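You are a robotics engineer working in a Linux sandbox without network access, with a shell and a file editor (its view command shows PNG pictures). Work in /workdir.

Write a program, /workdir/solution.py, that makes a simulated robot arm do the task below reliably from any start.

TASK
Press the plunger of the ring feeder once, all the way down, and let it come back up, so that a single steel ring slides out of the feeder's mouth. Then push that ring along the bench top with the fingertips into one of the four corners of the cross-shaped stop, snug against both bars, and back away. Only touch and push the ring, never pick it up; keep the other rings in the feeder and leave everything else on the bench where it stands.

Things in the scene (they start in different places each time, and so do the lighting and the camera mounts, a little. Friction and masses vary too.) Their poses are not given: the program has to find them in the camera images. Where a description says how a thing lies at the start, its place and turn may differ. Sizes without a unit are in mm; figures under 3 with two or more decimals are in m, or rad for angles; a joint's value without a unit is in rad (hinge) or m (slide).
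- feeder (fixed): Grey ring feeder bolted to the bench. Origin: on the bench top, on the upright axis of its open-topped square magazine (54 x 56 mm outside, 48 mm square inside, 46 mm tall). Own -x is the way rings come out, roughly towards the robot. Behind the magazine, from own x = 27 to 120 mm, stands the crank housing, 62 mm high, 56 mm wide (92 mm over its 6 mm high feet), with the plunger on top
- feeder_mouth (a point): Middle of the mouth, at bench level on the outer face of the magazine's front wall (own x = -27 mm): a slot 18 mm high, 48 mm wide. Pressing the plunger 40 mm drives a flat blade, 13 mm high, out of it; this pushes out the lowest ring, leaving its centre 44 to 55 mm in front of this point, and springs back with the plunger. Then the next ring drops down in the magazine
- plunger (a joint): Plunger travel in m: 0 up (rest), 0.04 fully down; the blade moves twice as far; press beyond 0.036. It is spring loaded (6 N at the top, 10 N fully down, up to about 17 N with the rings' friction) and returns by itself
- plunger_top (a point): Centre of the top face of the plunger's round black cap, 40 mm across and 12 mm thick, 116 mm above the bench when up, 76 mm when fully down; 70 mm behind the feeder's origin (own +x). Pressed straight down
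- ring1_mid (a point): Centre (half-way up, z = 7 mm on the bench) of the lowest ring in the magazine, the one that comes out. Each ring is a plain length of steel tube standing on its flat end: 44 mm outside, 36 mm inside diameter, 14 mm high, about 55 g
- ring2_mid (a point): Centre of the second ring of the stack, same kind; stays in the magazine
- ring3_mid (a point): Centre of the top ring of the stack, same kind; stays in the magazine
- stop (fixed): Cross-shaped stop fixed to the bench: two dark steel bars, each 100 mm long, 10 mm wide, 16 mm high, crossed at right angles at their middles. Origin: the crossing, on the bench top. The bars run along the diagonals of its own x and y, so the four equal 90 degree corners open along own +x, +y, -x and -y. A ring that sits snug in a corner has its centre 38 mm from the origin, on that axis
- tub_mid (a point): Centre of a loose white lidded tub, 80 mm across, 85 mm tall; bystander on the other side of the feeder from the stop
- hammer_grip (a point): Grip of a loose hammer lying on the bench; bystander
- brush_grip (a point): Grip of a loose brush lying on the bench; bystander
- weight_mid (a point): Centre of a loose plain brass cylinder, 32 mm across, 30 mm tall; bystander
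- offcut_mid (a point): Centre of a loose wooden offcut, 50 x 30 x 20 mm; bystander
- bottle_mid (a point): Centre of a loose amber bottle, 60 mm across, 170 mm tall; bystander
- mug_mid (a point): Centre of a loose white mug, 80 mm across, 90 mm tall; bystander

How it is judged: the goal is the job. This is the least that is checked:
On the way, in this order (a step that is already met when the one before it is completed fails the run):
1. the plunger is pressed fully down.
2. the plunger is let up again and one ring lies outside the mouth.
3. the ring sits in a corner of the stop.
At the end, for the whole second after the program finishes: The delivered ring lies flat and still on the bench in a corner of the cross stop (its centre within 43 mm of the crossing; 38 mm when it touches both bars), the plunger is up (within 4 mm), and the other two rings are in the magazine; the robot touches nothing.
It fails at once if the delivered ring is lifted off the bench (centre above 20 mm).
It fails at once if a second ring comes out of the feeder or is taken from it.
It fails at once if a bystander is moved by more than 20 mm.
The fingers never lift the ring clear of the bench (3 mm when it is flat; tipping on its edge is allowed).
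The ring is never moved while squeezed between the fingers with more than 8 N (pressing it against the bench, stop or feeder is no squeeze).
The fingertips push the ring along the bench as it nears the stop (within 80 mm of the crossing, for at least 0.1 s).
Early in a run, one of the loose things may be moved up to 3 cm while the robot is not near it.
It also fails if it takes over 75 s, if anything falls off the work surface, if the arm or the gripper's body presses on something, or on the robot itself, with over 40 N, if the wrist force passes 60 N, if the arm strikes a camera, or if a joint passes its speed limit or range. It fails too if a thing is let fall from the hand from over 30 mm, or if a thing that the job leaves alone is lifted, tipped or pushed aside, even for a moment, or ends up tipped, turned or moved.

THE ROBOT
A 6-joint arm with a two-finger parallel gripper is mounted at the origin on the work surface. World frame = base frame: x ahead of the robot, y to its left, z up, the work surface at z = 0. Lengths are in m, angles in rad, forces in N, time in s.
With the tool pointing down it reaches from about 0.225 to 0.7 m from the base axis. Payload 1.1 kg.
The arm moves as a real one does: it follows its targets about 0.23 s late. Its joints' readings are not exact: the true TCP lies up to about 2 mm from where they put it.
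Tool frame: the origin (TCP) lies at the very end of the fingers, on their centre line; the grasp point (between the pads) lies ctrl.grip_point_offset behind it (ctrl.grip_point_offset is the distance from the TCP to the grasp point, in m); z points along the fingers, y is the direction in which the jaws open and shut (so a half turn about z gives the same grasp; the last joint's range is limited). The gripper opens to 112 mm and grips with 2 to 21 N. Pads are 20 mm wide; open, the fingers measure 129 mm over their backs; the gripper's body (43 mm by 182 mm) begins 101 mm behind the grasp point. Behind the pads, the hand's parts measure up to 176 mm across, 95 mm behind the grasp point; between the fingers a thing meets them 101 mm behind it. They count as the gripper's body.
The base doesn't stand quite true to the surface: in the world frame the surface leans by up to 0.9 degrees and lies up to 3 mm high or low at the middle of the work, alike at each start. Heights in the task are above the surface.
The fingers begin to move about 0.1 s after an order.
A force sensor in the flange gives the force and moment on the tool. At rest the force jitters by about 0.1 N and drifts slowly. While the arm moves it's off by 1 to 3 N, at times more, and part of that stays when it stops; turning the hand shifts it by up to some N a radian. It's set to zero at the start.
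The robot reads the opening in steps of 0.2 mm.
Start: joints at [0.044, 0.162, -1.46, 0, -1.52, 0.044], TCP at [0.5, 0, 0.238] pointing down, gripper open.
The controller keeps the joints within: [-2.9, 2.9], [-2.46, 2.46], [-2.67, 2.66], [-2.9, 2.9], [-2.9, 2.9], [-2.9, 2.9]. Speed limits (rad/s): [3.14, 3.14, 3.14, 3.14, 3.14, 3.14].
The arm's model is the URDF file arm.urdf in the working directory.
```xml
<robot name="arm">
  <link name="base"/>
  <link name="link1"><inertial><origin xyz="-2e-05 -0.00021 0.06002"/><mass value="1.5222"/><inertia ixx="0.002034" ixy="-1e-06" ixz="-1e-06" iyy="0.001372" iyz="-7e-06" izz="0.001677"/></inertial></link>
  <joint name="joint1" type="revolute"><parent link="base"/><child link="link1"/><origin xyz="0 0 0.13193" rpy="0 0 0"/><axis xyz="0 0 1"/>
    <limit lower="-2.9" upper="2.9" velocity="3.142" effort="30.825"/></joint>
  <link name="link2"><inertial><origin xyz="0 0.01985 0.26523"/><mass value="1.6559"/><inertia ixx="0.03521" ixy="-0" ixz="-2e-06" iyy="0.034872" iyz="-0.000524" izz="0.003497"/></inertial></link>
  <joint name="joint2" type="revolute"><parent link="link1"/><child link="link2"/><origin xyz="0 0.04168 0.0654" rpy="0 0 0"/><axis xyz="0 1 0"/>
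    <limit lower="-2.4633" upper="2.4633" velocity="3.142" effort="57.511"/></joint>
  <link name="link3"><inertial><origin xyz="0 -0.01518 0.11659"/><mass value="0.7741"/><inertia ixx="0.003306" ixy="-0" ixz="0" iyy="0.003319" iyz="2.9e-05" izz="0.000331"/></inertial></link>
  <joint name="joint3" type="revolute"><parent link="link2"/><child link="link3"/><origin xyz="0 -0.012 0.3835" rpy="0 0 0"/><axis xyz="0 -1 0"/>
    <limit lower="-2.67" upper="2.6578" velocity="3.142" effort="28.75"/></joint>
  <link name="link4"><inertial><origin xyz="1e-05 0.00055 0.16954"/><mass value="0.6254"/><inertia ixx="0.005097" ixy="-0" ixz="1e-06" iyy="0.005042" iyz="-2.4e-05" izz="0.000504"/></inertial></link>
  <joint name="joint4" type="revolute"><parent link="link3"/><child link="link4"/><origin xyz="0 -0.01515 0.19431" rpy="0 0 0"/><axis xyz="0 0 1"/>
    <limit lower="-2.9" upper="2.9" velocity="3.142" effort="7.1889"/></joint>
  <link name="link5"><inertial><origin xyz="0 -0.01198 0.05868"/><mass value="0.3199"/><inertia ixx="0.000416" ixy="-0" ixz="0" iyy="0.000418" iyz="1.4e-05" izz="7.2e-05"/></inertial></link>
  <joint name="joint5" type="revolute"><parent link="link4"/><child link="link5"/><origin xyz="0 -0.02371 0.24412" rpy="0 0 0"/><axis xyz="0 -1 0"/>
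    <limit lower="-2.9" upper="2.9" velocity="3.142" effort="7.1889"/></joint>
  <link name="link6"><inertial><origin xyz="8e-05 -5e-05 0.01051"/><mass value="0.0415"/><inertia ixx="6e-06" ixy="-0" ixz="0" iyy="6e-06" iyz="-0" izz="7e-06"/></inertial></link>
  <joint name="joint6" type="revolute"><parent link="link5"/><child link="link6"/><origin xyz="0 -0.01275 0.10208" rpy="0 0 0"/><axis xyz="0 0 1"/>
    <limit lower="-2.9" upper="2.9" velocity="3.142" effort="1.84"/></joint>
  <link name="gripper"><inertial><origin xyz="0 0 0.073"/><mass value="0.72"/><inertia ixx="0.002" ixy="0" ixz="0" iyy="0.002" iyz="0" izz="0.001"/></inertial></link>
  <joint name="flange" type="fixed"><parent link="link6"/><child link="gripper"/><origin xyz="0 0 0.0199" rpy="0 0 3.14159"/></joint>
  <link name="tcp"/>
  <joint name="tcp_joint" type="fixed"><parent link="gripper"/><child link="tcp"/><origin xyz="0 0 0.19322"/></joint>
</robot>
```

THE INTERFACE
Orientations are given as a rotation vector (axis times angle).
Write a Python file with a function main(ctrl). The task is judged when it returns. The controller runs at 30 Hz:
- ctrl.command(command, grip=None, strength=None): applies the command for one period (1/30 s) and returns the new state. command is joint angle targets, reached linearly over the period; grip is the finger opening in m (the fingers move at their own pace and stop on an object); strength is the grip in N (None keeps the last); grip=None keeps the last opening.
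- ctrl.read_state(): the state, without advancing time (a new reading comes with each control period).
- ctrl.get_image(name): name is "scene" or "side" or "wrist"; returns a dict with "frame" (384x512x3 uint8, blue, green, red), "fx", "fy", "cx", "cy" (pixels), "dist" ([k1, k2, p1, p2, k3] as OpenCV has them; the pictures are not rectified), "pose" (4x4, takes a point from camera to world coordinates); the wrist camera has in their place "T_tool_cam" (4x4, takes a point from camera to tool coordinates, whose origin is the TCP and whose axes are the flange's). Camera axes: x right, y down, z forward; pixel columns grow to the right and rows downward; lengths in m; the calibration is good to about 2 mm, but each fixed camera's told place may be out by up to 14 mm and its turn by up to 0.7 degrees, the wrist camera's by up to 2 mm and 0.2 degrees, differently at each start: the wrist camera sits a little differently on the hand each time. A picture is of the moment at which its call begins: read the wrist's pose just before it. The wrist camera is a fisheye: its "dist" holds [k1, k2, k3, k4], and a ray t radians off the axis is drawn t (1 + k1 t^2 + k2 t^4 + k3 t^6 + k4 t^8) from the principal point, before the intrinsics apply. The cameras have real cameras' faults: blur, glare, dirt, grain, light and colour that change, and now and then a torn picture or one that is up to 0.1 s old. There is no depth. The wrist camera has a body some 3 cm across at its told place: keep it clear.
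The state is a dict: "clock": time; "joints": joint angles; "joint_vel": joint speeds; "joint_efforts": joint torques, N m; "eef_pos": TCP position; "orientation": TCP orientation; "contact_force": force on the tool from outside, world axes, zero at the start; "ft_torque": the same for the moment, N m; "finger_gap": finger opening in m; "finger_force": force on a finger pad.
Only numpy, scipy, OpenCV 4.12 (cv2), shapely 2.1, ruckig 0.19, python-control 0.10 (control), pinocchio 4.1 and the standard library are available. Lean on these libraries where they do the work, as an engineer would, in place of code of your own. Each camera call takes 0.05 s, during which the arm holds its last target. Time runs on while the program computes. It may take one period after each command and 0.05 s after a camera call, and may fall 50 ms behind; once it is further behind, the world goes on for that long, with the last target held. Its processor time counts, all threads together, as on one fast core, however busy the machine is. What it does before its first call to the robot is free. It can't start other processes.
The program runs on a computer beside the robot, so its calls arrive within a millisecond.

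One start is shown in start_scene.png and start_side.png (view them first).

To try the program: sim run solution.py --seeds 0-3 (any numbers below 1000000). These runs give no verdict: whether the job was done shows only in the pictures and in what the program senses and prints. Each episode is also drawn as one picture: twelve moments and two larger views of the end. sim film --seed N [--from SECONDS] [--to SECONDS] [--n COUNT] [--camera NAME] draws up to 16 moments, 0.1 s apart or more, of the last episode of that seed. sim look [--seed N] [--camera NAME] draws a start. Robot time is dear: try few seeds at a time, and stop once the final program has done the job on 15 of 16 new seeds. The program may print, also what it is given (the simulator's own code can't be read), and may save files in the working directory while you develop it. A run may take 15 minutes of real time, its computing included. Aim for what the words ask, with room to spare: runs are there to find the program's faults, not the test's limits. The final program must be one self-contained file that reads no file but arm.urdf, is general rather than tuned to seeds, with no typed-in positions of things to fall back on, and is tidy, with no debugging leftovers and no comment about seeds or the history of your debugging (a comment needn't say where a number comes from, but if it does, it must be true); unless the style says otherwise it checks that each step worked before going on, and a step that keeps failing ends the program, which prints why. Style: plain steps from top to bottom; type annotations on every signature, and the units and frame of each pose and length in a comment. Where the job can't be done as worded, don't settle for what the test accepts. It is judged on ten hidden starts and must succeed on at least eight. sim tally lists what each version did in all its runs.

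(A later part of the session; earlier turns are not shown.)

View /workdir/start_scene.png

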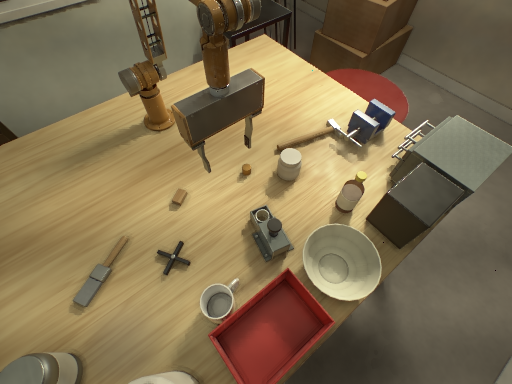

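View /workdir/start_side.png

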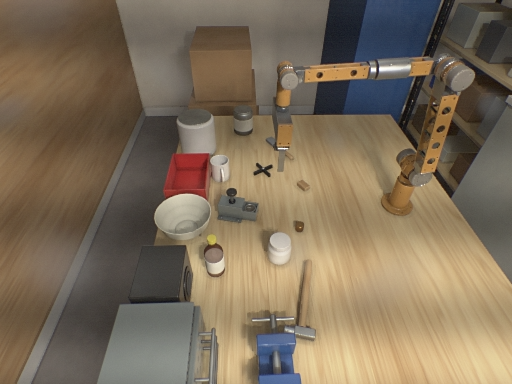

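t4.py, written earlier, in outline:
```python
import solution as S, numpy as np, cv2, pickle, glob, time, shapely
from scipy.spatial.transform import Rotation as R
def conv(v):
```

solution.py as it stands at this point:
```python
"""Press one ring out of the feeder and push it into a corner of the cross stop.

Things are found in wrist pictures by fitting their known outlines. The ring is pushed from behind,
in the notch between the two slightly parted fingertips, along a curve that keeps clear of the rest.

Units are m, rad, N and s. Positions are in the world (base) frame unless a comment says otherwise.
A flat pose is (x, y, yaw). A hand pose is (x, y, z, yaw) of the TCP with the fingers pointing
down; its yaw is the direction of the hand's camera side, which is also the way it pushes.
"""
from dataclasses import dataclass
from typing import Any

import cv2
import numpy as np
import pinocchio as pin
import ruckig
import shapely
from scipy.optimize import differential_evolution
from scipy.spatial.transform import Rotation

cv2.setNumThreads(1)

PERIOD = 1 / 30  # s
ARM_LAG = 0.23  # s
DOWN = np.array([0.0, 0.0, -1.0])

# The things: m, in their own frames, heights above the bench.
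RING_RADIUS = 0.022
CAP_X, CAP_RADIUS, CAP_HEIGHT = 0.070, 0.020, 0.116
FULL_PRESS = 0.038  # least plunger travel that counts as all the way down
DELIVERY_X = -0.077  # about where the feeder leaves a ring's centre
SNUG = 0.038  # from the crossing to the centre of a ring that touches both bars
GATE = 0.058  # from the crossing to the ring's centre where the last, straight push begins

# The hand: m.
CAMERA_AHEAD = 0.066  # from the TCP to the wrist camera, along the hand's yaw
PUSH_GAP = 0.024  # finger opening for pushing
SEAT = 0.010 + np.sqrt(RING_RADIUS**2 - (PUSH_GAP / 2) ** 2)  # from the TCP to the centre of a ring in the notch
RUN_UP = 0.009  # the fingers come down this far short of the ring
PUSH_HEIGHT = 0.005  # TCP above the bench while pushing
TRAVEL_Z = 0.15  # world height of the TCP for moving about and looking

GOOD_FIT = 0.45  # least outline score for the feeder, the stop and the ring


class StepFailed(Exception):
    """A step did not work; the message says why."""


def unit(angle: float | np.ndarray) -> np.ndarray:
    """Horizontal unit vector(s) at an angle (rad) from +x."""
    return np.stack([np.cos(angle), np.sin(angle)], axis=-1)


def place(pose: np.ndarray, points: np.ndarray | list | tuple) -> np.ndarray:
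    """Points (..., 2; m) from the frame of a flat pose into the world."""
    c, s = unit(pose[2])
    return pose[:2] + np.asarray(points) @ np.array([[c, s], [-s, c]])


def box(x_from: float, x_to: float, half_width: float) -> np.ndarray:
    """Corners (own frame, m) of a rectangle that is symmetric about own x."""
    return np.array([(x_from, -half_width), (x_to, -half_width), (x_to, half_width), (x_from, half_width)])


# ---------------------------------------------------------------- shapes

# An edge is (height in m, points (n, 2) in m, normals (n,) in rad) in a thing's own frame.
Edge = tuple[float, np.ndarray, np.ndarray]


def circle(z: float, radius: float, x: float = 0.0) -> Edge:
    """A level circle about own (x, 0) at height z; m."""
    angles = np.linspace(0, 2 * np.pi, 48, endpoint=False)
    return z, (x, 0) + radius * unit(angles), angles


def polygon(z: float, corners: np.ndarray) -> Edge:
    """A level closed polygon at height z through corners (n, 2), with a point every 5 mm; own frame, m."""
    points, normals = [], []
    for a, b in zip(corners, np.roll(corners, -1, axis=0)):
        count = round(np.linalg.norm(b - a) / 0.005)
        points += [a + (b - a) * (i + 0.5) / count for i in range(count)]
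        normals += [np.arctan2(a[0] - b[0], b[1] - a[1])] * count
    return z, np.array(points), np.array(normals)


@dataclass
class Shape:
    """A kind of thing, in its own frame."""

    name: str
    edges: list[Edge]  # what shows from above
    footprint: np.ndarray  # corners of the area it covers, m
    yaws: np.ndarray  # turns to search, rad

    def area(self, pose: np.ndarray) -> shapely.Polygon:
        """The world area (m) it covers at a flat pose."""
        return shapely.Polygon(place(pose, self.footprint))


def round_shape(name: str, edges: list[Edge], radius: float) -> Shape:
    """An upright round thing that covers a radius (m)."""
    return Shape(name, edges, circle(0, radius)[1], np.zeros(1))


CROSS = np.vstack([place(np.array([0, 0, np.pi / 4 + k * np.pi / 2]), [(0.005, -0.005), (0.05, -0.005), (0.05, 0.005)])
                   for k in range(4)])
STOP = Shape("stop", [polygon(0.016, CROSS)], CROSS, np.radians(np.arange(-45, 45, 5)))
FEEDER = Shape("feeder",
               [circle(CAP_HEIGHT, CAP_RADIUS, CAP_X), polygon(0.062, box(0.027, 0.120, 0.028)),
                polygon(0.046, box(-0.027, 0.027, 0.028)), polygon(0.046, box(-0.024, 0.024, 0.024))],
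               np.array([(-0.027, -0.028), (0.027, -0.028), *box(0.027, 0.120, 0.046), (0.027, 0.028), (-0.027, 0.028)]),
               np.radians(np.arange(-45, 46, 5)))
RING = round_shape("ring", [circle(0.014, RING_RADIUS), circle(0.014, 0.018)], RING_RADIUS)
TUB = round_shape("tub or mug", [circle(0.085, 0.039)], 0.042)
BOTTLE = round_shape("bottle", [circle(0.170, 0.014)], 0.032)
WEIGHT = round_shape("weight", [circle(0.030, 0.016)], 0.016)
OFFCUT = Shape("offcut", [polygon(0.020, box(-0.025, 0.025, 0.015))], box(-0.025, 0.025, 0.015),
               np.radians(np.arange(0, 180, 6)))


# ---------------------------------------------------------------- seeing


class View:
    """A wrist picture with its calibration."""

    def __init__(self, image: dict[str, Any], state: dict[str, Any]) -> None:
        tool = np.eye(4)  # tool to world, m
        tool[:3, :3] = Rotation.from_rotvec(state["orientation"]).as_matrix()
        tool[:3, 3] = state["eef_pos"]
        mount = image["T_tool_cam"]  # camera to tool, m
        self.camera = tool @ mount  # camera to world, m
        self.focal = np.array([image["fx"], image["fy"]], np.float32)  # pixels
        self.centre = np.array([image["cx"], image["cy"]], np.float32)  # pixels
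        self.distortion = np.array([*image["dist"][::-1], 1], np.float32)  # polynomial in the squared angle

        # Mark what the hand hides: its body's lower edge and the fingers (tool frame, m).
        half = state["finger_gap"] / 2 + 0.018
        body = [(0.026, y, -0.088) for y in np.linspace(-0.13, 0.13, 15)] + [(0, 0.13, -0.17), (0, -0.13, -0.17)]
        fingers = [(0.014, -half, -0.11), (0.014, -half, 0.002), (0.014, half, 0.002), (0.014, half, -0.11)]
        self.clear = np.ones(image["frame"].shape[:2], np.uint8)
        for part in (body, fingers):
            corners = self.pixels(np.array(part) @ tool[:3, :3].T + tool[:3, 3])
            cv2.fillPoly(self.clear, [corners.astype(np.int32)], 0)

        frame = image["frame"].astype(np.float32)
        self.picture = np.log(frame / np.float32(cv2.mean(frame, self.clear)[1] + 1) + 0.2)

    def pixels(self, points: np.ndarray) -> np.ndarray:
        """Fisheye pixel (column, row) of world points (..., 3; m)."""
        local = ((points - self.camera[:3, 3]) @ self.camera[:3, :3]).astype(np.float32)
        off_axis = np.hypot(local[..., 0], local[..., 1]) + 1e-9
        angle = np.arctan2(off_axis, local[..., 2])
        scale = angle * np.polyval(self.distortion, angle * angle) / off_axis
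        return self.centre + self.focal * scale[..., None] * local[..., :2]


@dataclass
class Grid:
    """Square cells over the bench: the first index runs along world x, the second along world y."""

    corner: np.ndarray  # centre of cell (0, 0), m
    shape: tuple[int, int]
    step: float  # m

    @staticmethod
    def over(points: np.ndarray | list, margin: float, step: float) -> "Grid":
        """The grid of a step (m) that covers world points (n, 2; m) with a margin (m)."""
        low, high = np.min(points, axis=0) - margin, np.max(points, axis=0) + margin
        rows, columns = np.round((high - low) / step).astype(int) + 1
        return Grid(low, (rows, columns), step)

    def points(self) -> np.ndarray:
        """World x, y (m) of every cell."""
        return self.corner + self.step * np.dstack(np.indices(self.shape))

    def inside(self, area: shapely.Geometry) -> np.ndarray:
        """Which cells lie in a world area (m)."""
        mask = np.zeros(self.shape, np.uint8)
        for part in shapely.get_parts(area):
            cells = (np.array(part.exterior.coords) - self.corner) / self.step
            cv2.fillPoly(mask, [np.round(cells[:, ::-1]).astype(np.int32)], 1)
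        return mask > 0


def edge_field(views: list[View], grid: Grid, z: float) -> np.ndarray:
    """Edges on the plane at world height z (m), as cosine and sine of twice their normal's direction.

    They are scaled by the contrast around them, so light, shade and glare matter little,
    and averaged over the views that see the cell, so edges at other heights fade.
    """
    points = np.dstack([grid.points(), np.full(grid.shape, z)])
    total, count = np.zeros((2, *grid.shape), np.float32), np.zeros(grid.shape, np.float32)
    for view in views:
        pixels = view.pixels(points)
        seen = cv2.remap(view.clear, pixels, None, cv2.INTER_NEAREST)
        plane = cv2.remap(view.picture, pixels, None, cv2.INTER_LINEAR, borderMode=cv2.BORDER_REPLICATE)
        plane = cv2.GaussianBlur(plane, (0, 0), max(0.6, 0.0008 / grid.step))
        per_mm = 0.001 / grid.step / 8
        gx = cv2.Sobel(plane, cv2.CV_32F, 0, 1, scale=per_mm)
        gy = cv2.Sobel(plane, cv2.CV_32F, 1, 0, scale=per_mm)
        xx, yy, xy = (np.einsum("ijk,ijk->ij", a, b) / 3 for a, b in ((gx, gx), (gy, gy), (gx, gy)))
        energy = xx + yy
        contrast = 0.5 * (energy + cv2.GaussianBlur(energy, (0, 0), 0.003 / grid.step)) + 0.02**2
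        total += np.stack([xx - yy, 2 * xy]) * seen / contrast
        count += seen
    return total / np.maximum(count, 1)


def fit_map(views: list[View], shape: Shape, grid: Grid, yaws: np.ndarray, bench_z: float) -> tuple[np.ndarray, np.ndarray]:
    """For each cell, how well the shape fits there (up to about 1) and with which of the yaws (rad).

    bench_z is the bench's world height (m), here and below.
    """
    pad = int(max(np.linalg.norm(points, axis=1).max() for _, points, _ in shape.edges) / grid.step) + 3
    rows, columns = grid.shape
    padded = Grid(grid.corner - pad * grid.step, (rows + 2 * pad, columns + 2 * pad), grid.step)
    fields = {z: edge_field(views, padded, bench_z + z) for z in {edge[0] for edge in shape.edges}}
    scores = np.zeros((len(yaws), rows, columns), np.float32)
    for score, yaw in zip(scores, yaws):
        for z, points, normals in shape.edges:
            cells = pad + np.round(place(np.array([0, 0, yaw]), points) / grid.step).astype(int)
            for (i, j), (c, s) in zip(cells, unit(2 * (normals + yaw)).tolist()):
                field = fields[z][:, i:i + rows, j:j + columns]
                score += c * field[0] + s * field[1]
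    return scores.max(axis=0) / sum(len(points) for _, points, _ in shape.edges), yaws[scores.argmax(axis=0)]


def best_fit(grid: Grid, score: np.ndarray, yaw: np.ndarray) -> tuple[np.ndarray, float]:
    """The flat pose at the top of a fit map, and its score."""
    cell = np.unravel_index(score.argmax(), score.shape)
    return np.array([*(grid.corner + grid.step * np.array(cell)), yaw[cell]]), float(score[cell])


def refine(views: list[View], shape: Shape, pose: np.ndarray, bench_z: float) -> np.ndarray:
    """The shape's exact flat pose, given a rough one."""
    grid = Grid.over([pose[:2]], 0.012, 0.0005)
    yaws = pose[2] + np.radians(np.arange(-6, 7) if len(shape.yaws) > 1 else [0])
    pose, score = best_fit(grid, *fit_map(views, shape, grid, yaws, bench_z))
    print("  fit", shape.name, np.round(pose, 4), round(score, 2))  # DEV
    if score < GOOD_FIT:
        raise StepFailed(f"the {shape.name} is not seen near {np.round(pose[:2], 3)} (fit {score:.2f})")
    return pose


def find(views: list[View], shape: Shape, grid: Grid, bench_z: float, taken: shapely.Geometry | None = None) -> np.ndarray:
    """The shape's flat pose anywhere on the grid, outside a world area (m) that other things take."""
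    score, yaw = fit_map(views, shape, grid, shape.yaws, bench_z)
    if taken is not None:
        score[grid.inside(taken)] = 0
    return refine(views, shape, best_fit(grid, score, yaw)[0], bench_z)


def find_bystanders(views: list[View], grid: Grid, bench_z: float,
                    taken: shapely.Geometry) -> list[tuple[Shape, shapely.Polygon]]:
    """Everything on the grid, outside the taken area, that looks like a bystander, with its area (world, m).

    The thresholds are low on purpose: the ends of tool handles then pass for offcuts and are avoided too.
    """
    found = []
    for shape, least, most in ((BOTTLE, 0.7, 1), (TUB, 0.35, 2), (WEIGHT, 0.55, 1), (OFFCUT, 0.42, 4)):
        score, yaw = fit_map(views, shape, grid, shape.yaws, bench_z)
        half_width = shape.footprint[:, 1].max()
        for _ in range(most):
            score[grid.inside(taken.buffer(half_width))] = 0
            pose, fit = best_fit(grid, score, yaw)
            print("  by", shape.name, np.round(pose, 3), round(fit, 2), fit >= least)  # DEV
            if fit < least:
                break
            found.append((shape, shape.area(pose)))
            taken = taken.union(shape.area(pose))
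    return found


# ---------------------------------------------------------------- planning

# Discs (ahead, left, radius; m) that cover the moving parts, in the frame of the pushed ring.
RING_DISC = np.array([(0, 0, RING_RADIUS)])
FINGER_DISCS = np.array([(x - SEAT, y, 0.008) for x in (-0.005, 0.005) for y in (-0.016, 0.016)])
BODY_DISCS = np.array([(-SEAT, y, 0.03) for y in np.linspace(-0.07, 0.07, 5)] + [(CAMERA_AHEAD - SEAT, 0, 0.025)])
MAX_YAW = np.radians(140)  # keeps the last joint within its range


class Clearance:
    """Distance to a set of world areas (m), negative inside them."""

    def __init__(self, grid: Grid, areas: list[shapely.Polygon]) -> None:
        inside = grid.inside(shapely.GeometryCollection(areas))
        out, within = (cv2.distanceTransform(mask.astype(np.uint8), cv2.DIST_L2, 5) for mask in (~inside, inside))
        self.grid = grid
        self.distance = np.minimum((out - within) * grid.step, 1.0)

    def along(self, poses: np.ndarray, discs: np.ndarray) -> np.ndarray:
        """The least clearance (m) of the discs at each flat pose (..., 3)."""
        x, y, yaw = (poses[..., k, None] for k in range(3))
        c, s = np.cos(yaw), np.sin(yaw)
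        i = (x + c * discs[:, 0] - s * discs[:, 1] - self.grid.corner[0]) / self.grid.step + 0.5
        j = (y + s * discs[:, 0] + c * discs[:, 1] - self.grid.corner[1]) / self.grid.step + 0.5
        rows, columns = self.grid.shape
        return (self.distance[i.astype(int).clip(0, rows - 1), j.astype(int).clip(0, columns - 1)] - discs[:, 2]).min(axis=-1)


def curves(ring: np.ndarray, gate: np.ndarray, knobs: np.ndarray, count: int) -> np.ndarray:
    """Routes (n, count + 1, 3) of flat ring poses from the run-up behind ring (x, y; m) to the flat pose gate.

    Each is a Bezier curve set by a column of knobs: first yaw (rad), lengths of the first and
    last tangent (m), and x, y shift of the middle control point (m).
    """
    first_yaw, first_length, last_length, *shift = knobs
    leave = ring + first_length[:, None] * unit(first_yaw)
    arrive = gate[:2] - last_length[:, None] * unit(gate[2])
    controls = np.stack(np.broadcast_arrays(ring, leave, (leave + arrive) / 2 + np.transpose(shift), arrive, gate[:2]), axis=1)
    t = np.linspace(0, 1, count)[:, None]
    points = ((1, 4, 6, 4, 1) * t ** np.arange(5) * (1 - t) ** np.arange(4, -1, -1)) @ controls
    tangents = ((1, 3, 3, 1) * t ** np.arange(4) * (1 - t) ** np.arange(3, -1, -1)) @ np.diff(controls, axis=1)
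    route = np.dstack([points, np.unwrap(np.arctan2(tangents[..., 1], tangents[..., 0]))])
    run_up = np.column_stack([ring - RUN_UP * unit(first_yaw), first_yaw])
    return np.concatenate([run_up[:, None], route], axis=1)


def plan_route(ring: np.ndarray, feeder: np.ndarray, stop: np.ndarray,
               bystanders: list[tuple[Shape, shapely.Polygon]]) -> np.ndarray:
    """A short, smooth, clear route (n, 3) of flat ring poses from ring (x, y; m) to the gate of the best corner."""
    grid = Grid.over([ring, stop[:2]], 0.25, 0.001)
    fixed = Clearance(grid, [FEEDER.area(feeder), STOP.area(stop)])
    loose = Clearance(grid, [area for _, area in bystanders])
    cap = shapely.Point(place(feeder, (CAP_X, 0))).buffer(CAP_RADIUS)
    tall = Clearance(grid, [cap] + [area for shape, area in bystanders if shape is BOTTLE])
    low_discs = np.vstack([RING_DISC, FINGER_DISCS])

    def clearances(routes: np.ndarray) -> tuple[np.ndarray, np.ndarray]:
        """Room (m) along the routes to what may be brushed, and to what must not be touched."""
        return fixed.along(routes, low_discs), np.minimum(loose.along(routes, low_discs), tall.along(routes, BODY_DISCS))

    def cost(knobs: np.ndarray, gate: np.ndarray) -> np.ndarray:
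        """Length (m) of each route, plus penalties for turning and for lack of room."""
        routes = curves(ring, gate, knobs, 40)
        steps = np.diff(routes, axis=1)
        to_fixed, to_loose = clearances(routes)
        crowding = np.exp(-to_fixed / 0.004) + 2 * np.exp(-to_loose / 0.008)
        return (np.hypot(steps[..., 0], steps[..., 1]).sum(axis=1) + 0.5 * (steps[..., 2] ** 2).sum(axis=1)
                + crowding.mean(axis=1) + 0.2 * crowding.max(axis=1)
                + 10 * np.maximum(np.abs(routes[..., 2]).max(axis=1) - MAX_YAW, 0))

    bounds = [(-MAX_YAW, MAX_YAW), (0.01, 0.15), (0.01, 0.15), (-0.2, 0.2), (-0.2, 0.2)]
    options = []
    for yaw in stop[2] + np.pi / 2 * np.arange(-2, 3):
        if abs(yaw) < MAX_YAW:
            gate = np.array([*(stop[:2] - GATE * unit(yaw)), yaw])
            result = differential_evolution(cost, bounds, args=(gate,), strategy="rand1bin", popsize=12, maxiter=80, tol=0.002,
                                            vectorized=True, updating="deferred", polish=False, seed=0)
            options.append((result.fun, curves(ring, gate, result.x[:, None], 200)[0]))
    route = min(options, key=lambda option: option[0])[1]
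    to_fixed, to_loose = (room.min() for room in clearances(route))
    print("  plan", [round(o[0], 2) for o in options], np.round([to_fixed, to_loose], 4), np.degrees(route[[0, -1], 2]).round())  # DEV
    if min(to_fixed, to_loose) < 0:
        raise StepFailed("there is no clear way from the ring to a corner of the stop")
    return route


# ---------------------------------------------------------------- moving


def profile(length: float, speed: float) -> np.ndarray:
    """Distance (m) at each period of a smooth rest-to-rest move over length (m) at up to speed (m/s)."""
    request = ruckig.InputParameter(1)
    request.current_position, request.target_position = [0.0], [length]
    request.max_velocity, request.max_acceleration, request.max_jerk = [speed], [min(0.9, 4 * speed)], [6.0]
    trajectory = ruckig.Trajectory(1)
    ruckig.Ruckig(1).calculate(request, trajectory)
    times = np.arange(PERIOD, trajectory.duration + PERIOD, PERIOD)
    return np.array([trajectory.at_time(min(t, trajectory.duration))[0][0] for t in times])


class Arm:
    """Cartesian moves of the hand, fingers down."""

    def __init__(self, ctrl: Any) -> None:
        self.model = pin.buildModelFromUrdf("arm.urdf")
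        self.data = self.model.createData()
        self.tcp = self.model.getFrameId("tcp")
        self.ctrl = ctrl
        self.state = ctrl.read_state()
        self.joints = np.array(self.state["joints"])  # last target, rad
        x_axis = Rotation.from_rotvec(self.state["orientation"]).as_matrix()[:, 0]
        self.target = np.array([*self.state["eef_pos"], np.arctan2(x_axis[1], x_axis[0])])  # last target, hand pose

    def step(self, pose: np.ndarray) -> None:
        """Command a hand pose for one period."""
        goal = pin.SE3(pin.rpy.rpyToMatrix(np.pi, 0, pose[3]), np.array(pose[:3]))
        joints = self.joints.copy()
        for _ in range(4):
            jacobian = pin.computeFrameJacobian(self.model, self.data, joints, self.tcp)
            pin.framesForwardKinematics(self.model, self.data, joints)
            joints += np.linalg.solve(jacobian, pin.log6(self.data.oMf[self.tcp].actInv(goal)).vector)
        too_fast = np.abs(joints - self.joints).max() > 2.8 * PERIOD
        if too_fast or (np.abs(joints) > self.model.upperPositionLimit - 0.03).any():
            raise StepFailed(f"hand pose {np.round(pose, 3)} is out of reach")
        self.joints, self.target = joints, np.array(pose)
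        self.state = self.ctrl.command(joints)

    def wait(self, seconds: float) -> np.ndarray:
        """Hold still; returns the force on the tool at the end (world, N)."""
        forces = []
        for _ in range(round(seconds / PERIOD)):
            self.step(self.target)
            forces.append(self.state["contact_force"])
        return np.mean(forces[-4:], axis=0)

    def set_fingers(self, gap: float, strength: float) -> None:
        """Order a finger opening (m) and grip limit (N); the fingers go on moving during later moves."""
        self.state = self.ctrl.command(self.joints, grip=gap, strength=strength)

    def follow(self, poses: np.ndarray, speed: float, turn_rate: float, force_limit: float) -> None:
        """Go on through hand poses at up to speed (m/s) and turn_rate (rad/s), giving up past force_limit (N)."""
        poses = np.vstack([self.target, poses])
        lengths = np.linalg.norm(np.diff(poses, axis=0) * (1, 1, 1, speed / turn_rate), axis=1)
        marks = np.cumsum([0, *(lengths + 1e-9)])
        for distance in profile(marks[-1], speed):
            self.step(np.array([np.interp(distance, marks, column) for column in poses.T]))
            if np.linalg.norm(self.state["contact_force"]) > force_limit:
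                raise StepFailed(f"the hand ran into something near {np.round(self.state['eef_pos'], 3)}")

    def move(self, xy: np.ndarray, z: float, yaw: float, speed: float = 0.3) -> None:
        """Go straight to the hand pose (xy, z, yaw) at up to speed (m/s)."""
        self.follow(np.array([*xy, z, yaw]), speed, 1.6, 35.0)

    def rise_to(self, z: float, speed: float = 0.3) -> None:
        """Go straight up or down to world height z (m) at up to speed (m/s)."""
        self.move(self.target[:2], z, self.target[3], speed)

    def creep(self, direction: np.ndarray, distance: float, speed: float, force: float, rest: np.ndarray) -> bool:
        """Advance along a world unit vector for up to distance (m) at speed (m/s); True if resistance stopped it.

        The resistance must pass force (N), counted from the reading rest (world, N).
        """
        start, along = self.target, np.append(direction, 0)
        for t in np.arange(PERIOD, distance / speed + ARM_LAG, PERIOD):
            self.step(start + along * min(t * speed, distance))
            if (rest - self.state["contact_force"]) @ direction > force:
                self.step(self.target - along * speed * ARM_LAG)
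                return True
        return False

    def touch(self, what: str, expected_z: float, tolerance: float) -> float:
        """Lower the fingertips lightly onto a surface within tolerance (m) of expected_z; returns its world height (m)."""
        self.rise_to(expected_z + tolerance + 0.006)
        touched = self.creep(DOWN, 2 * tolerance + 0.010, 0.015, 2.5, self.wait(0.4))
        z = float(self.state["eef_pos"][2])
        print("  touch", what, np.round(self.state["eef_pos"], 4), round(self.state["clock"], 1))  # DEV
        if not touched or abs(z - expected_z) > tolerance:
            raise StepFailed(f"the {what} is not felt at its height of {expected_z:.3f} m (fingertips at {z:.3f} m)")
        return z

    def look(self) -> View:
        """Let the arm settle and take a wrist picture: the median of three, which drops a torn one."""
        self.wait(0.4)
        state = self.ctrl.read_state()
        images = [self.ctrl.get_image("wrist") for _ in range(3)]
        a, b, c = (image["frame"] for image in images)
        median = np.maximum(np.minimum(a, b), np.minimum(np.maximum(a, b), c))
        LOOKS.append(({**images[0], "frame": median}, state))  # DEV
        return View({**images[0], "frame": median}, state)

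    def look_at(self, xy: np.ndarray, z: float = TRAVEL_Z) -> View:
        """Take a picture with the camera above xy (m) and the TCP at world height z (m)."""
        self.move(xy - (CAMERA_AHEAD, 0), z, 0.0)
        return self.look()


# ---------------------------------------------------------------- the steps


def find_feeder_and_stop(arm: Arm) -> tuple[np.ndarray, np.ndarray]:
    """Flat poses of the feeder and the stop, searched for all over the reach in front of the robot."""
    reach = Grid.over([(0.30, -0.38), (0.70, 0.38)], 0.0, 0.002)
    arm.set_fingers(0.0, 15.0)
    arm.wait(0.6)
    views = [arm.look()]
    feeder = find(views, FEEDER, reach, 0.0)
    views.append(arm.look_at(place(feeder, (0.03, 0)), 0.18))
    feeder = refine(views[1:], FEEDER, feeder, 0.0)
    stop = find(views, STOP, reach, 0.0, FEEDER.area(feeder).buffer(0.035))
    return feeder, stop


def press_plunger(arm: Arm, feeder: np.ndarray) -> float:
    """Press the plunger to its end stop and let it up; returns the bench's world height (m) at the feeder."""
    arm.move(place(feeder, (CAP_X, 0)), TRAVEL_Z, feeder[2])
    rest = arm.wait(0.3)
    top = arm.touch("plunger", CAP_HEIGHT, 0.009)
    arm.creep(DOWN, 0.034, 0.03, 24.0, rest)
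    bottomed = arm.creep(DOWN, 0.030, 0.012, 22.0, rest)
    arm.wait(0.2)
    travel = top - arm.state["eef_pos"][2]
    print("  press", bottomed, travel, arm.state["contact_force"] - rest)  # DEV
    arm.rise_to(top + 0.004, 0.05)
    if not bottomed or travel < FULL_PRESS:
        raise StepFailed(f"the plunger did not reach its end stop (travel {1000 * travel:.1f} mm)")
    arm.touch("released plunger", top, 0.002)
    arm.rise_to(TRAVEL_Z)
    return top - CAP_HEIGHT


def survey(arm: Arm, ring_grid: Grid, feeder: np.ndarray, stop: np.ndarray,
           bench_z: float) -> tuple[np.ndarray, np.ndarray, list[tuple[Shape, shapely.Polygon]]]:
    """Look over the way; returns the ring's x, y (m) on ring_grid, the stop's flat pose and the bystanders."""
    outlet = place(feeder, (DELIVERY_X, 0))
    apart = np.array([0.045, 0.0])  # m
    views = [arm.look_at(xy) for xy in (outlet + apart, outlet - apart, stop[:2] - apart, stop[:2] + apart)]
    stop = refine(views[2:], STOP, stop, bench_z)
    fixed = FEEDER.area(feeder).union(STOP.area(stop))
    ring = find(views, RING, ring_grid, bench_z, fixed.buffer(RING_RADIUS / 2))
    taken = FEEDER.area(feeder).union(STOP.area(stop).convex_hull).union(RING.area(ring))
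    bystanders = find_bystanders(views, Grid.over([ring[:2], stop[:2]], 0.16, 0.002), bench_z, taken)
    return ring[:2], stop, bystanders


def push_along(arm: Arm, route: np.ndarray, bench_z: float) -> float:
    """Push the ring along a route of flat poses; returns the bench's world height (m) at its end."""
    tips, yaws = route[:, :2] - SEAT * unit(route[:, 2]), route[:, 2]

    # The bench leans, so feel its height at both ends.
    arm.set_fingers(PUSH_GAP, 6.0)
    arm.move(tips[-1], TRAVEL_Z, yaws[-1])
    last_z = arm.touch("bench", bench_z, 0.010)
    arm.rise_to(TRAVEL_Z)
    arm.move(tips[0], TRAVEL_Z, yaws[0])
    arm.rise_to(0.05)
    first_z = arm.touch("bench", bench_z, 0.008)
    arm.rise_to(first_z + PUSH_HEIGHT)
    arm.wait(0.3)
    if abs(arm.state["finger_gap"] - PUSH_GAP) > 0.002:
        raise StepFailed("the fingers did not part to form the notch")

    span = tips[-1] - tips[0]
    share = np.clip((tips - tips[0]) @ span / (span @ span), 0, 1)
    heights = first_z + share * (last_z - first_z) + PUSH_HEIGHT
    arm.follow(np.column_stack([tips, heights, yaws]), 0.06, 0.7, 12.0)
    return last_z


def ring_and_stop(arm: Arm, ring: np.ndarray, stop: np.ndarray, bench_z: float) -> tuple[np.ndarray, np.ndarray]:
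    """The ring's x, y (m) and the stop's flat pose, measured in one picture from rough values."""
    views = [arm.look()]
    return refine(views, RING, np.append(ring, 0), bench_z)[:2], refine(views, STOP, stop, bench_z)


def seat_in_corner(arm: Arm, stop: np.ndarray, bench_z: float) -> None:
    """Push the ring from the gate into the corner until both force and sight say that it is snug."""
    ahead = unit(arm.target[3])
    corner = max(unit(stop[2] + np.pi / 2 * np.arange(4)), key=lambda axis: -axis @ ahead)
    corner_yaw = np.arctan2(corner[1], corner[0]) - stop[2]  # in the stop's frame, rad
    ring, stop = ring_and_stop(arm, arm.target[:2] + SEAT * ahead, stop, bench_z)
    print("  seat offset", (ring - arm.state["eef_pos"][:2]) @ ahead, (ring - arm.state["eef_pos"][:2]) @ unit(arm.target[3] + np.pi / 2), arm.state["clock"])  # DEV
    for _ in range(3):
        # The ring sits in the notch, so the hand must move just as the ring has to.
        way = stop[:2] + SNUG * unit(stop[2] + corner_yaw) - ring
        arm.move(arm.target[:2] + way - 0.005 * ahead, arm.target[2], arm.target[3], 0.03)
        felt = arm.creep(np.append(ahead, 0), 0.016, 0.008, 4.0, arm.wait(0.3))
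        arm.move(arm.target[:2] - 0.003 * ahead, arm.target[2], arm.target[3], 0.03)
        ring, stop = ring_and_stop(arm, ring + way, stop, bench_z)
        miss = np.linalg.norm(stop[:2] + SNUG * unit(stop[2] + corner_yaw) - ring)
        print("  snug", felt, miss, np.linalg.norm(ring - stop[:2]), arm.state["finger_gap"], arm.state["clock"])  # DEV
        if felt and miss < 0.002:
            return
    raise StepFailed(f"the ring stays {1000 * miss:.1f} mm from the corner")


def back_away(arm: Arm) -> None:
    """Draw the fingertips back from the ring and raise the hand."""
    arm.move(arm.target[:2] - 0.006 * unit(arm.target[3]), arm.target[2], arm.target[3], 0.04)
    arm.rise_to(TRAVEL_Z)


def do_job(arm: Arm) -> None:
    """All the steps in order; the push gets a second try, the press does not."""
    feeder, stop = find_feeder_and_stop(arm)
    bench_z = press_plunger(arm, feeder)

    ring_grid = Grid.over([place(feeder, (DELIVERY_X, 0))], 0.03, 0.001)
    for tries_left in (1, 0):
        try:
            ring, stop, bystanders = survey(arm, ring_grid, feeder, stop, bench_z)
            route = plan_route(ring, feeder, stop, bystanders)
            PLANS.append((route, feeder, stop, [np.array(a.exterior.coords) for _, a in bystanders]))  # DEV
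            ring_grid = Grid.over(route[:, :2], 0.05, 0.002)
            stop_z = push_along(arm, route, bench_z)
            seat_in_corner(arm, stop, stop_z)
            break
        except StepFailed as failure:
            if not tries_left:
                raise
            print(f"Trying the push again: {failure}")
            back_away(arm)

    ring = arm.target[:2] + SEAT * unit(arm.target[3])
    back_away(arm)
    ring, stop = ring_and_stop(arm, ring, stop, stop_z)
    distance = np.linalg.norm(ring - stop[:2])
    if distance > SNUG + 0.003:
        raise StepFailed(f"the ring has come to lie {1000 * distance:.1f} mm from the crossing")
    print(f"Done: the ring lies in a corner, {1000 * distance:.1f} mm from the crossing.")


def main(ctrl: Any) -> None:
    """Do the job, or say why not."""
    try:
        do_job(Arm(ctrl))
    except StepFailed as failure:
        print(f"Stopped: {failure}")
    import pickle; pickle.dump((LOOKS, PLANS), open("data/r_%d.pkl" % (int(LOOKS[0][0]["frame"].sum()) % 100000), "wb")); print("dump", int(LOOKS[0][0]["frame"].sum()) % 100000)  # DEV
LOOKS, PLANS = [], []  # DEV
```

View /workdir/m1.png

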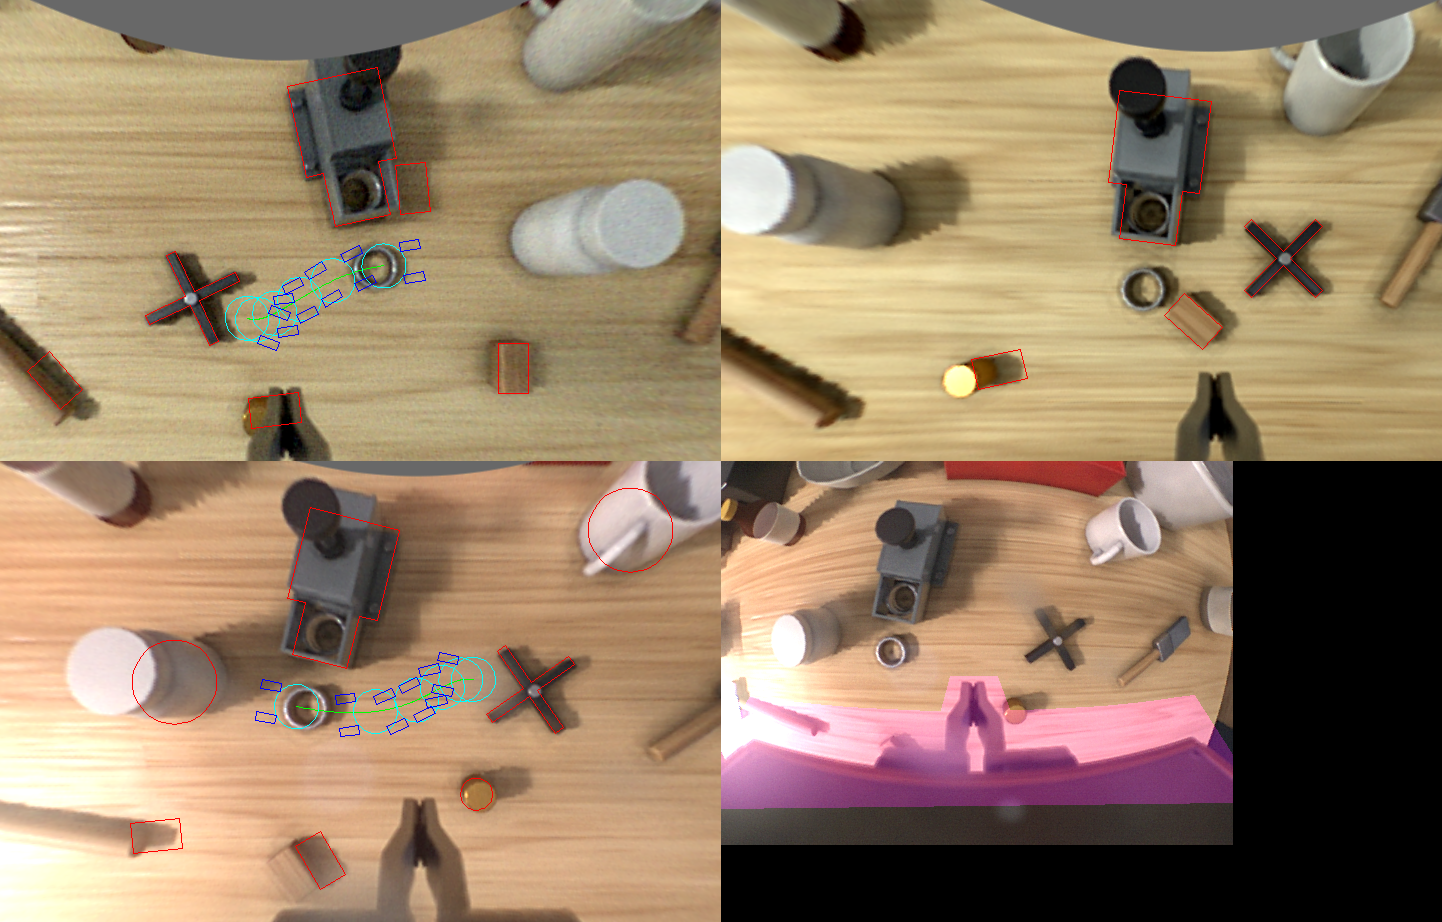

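```bash
cd /workdir; python - <<'E'
s=open('solution.py').read()
a=s.index('        body = [(0.026');b=s.index('        frame = image["frame"].astype')
s=s[:a]+'''        body = np.array([(0.024, y, -0.100) for y in np.linspace(-0.2, 0.2, 41)])
        fingers = np.array([(0.014, -half, -0.11), (0.014, -half, 0.002), (0.014, half, 0.002), (0.014, half, -0.11)])
        body, fingers = (self.pixels(part @ tool[:3, :3].T + tool[:3, 3]) for part in (body, fingers))
        self.clear = np.ones(image["frame"].shape[:2], np.uint8)
        for part in (np.vstack([body, body[::-1] + (0, len(self.clear))]), fingers):
            cv2.fillPoly(self.clear, [part.astype(np.int32)], 0)

'''+s[b:]
s=s.replace("Grid.over([ring[:2], stop[:2]], 0.16, 0.002)","Grid.over([ring[:2], stop[:2]], 0.2, 0.002)")
open('solution.py','w').write(s)
E
python - <<'E'
from t4 import *
for fn in sorted(glob.glob('data/s_*')):
    D=pickle.load(open(fn,'rb')); vs=[conv(v) for v in D['vs']]; st=D['st']; print(fn)
    for z in (.08,.085):
      for rad in (.034,.035,.036,.037):
        g=S.Grid.over([(.45,-np.sign(st[1])*.1),(.6,-np.sign(st[1])*.3)],0,.002)
        print(z,rad,S.best_fit(g,*S.fit_map(vs,S.round_shape('',[S.circle(z,rad)],.04),g,np.zeros(1),-.003)))
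E
```

```text
data/s_462_168.pkl
0.08 0.034 (array([ 0.524, -0.208,  0.   ]), 0.7136231064796448)
0.08 0.035 (array([ 0.524, -0.206,  0.   ]), 0.8143331408500671)
0.08 0.036 (array([ 0.524, -0.206,  0.   ]), 0.8132743835449219)
0.08 0.037 (array([ 0.524, -0.206,  0.   ]), 0.7509692311286926)
0.085 0.034 (array([ 0.524, -0.202,  0.   ]), 0.8218679428100586)
0.085 0.035 (array([ 0.524, -0.2  ,  0.   ]), 0.8883793354034424)
0.085 0.036 (array([ 0.524, -0.2  ,  0.   ]), 0.7781350612640381)
0.085 0.037 (array([ 0.524, -0.198,  0.   ]), 0.6670675873756409)
data/s_502_-202.pkl
0.08 0.034 (array([0.552, 0.24 , 0.   ]), 0.7814175486564636)
0.08 0.035 (array([0.554, 0.24 , 0.   ]), 0.8849146962165833)
0.08 0.036 (array([0.554, 0.24 , 0.   ]), 0.8731040954589844)
0.08 0.037 (array([0.554, 0.24 , 0.   ]), 0.8082354068756104)
0.085 0.034 (array([0.552, 0.234, 0.   ]), 0.8970983028411865)
0.085 0.035 (array([0.552, 0.234, 0.   ]), 0.9570550322532654)
0.085 0.036 (array([0.552, 0.234, 0.   ]), 0.8357179164886475)
0.085 0.037 (array([0.552, 0.234, 0.   ]), 0.7246127128601074)
data/s_532_-170.pkl
0.08 0.034 (array([0.544, 0.188, 0.   ]), 0.8100655674934387)
0.08 0.035 (array([0.544, 0.188, 0.   ]), 0.9454150199890137)
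0.08 0.036 (array([0.544, 0.188, 0.   ]), 0.8345202803611755)
0.08 0.037 (array([0.544, 0.188, 0.   ]), 0.716865599155426)
0.085 0.034 (array([0.544, 0.184, 0.   ]), 0.91305011510849)
0.085 0.035 (array([0.544, 0.184, 0.   ]), 0.9405984282493591)
0.085 0.036 (array([0.544, 0.184, 0.   ]), 0.7186726927757263)
0.085 0.037 (array([0.542, 0.184, 0.   ]), 0.624519407749176)
```

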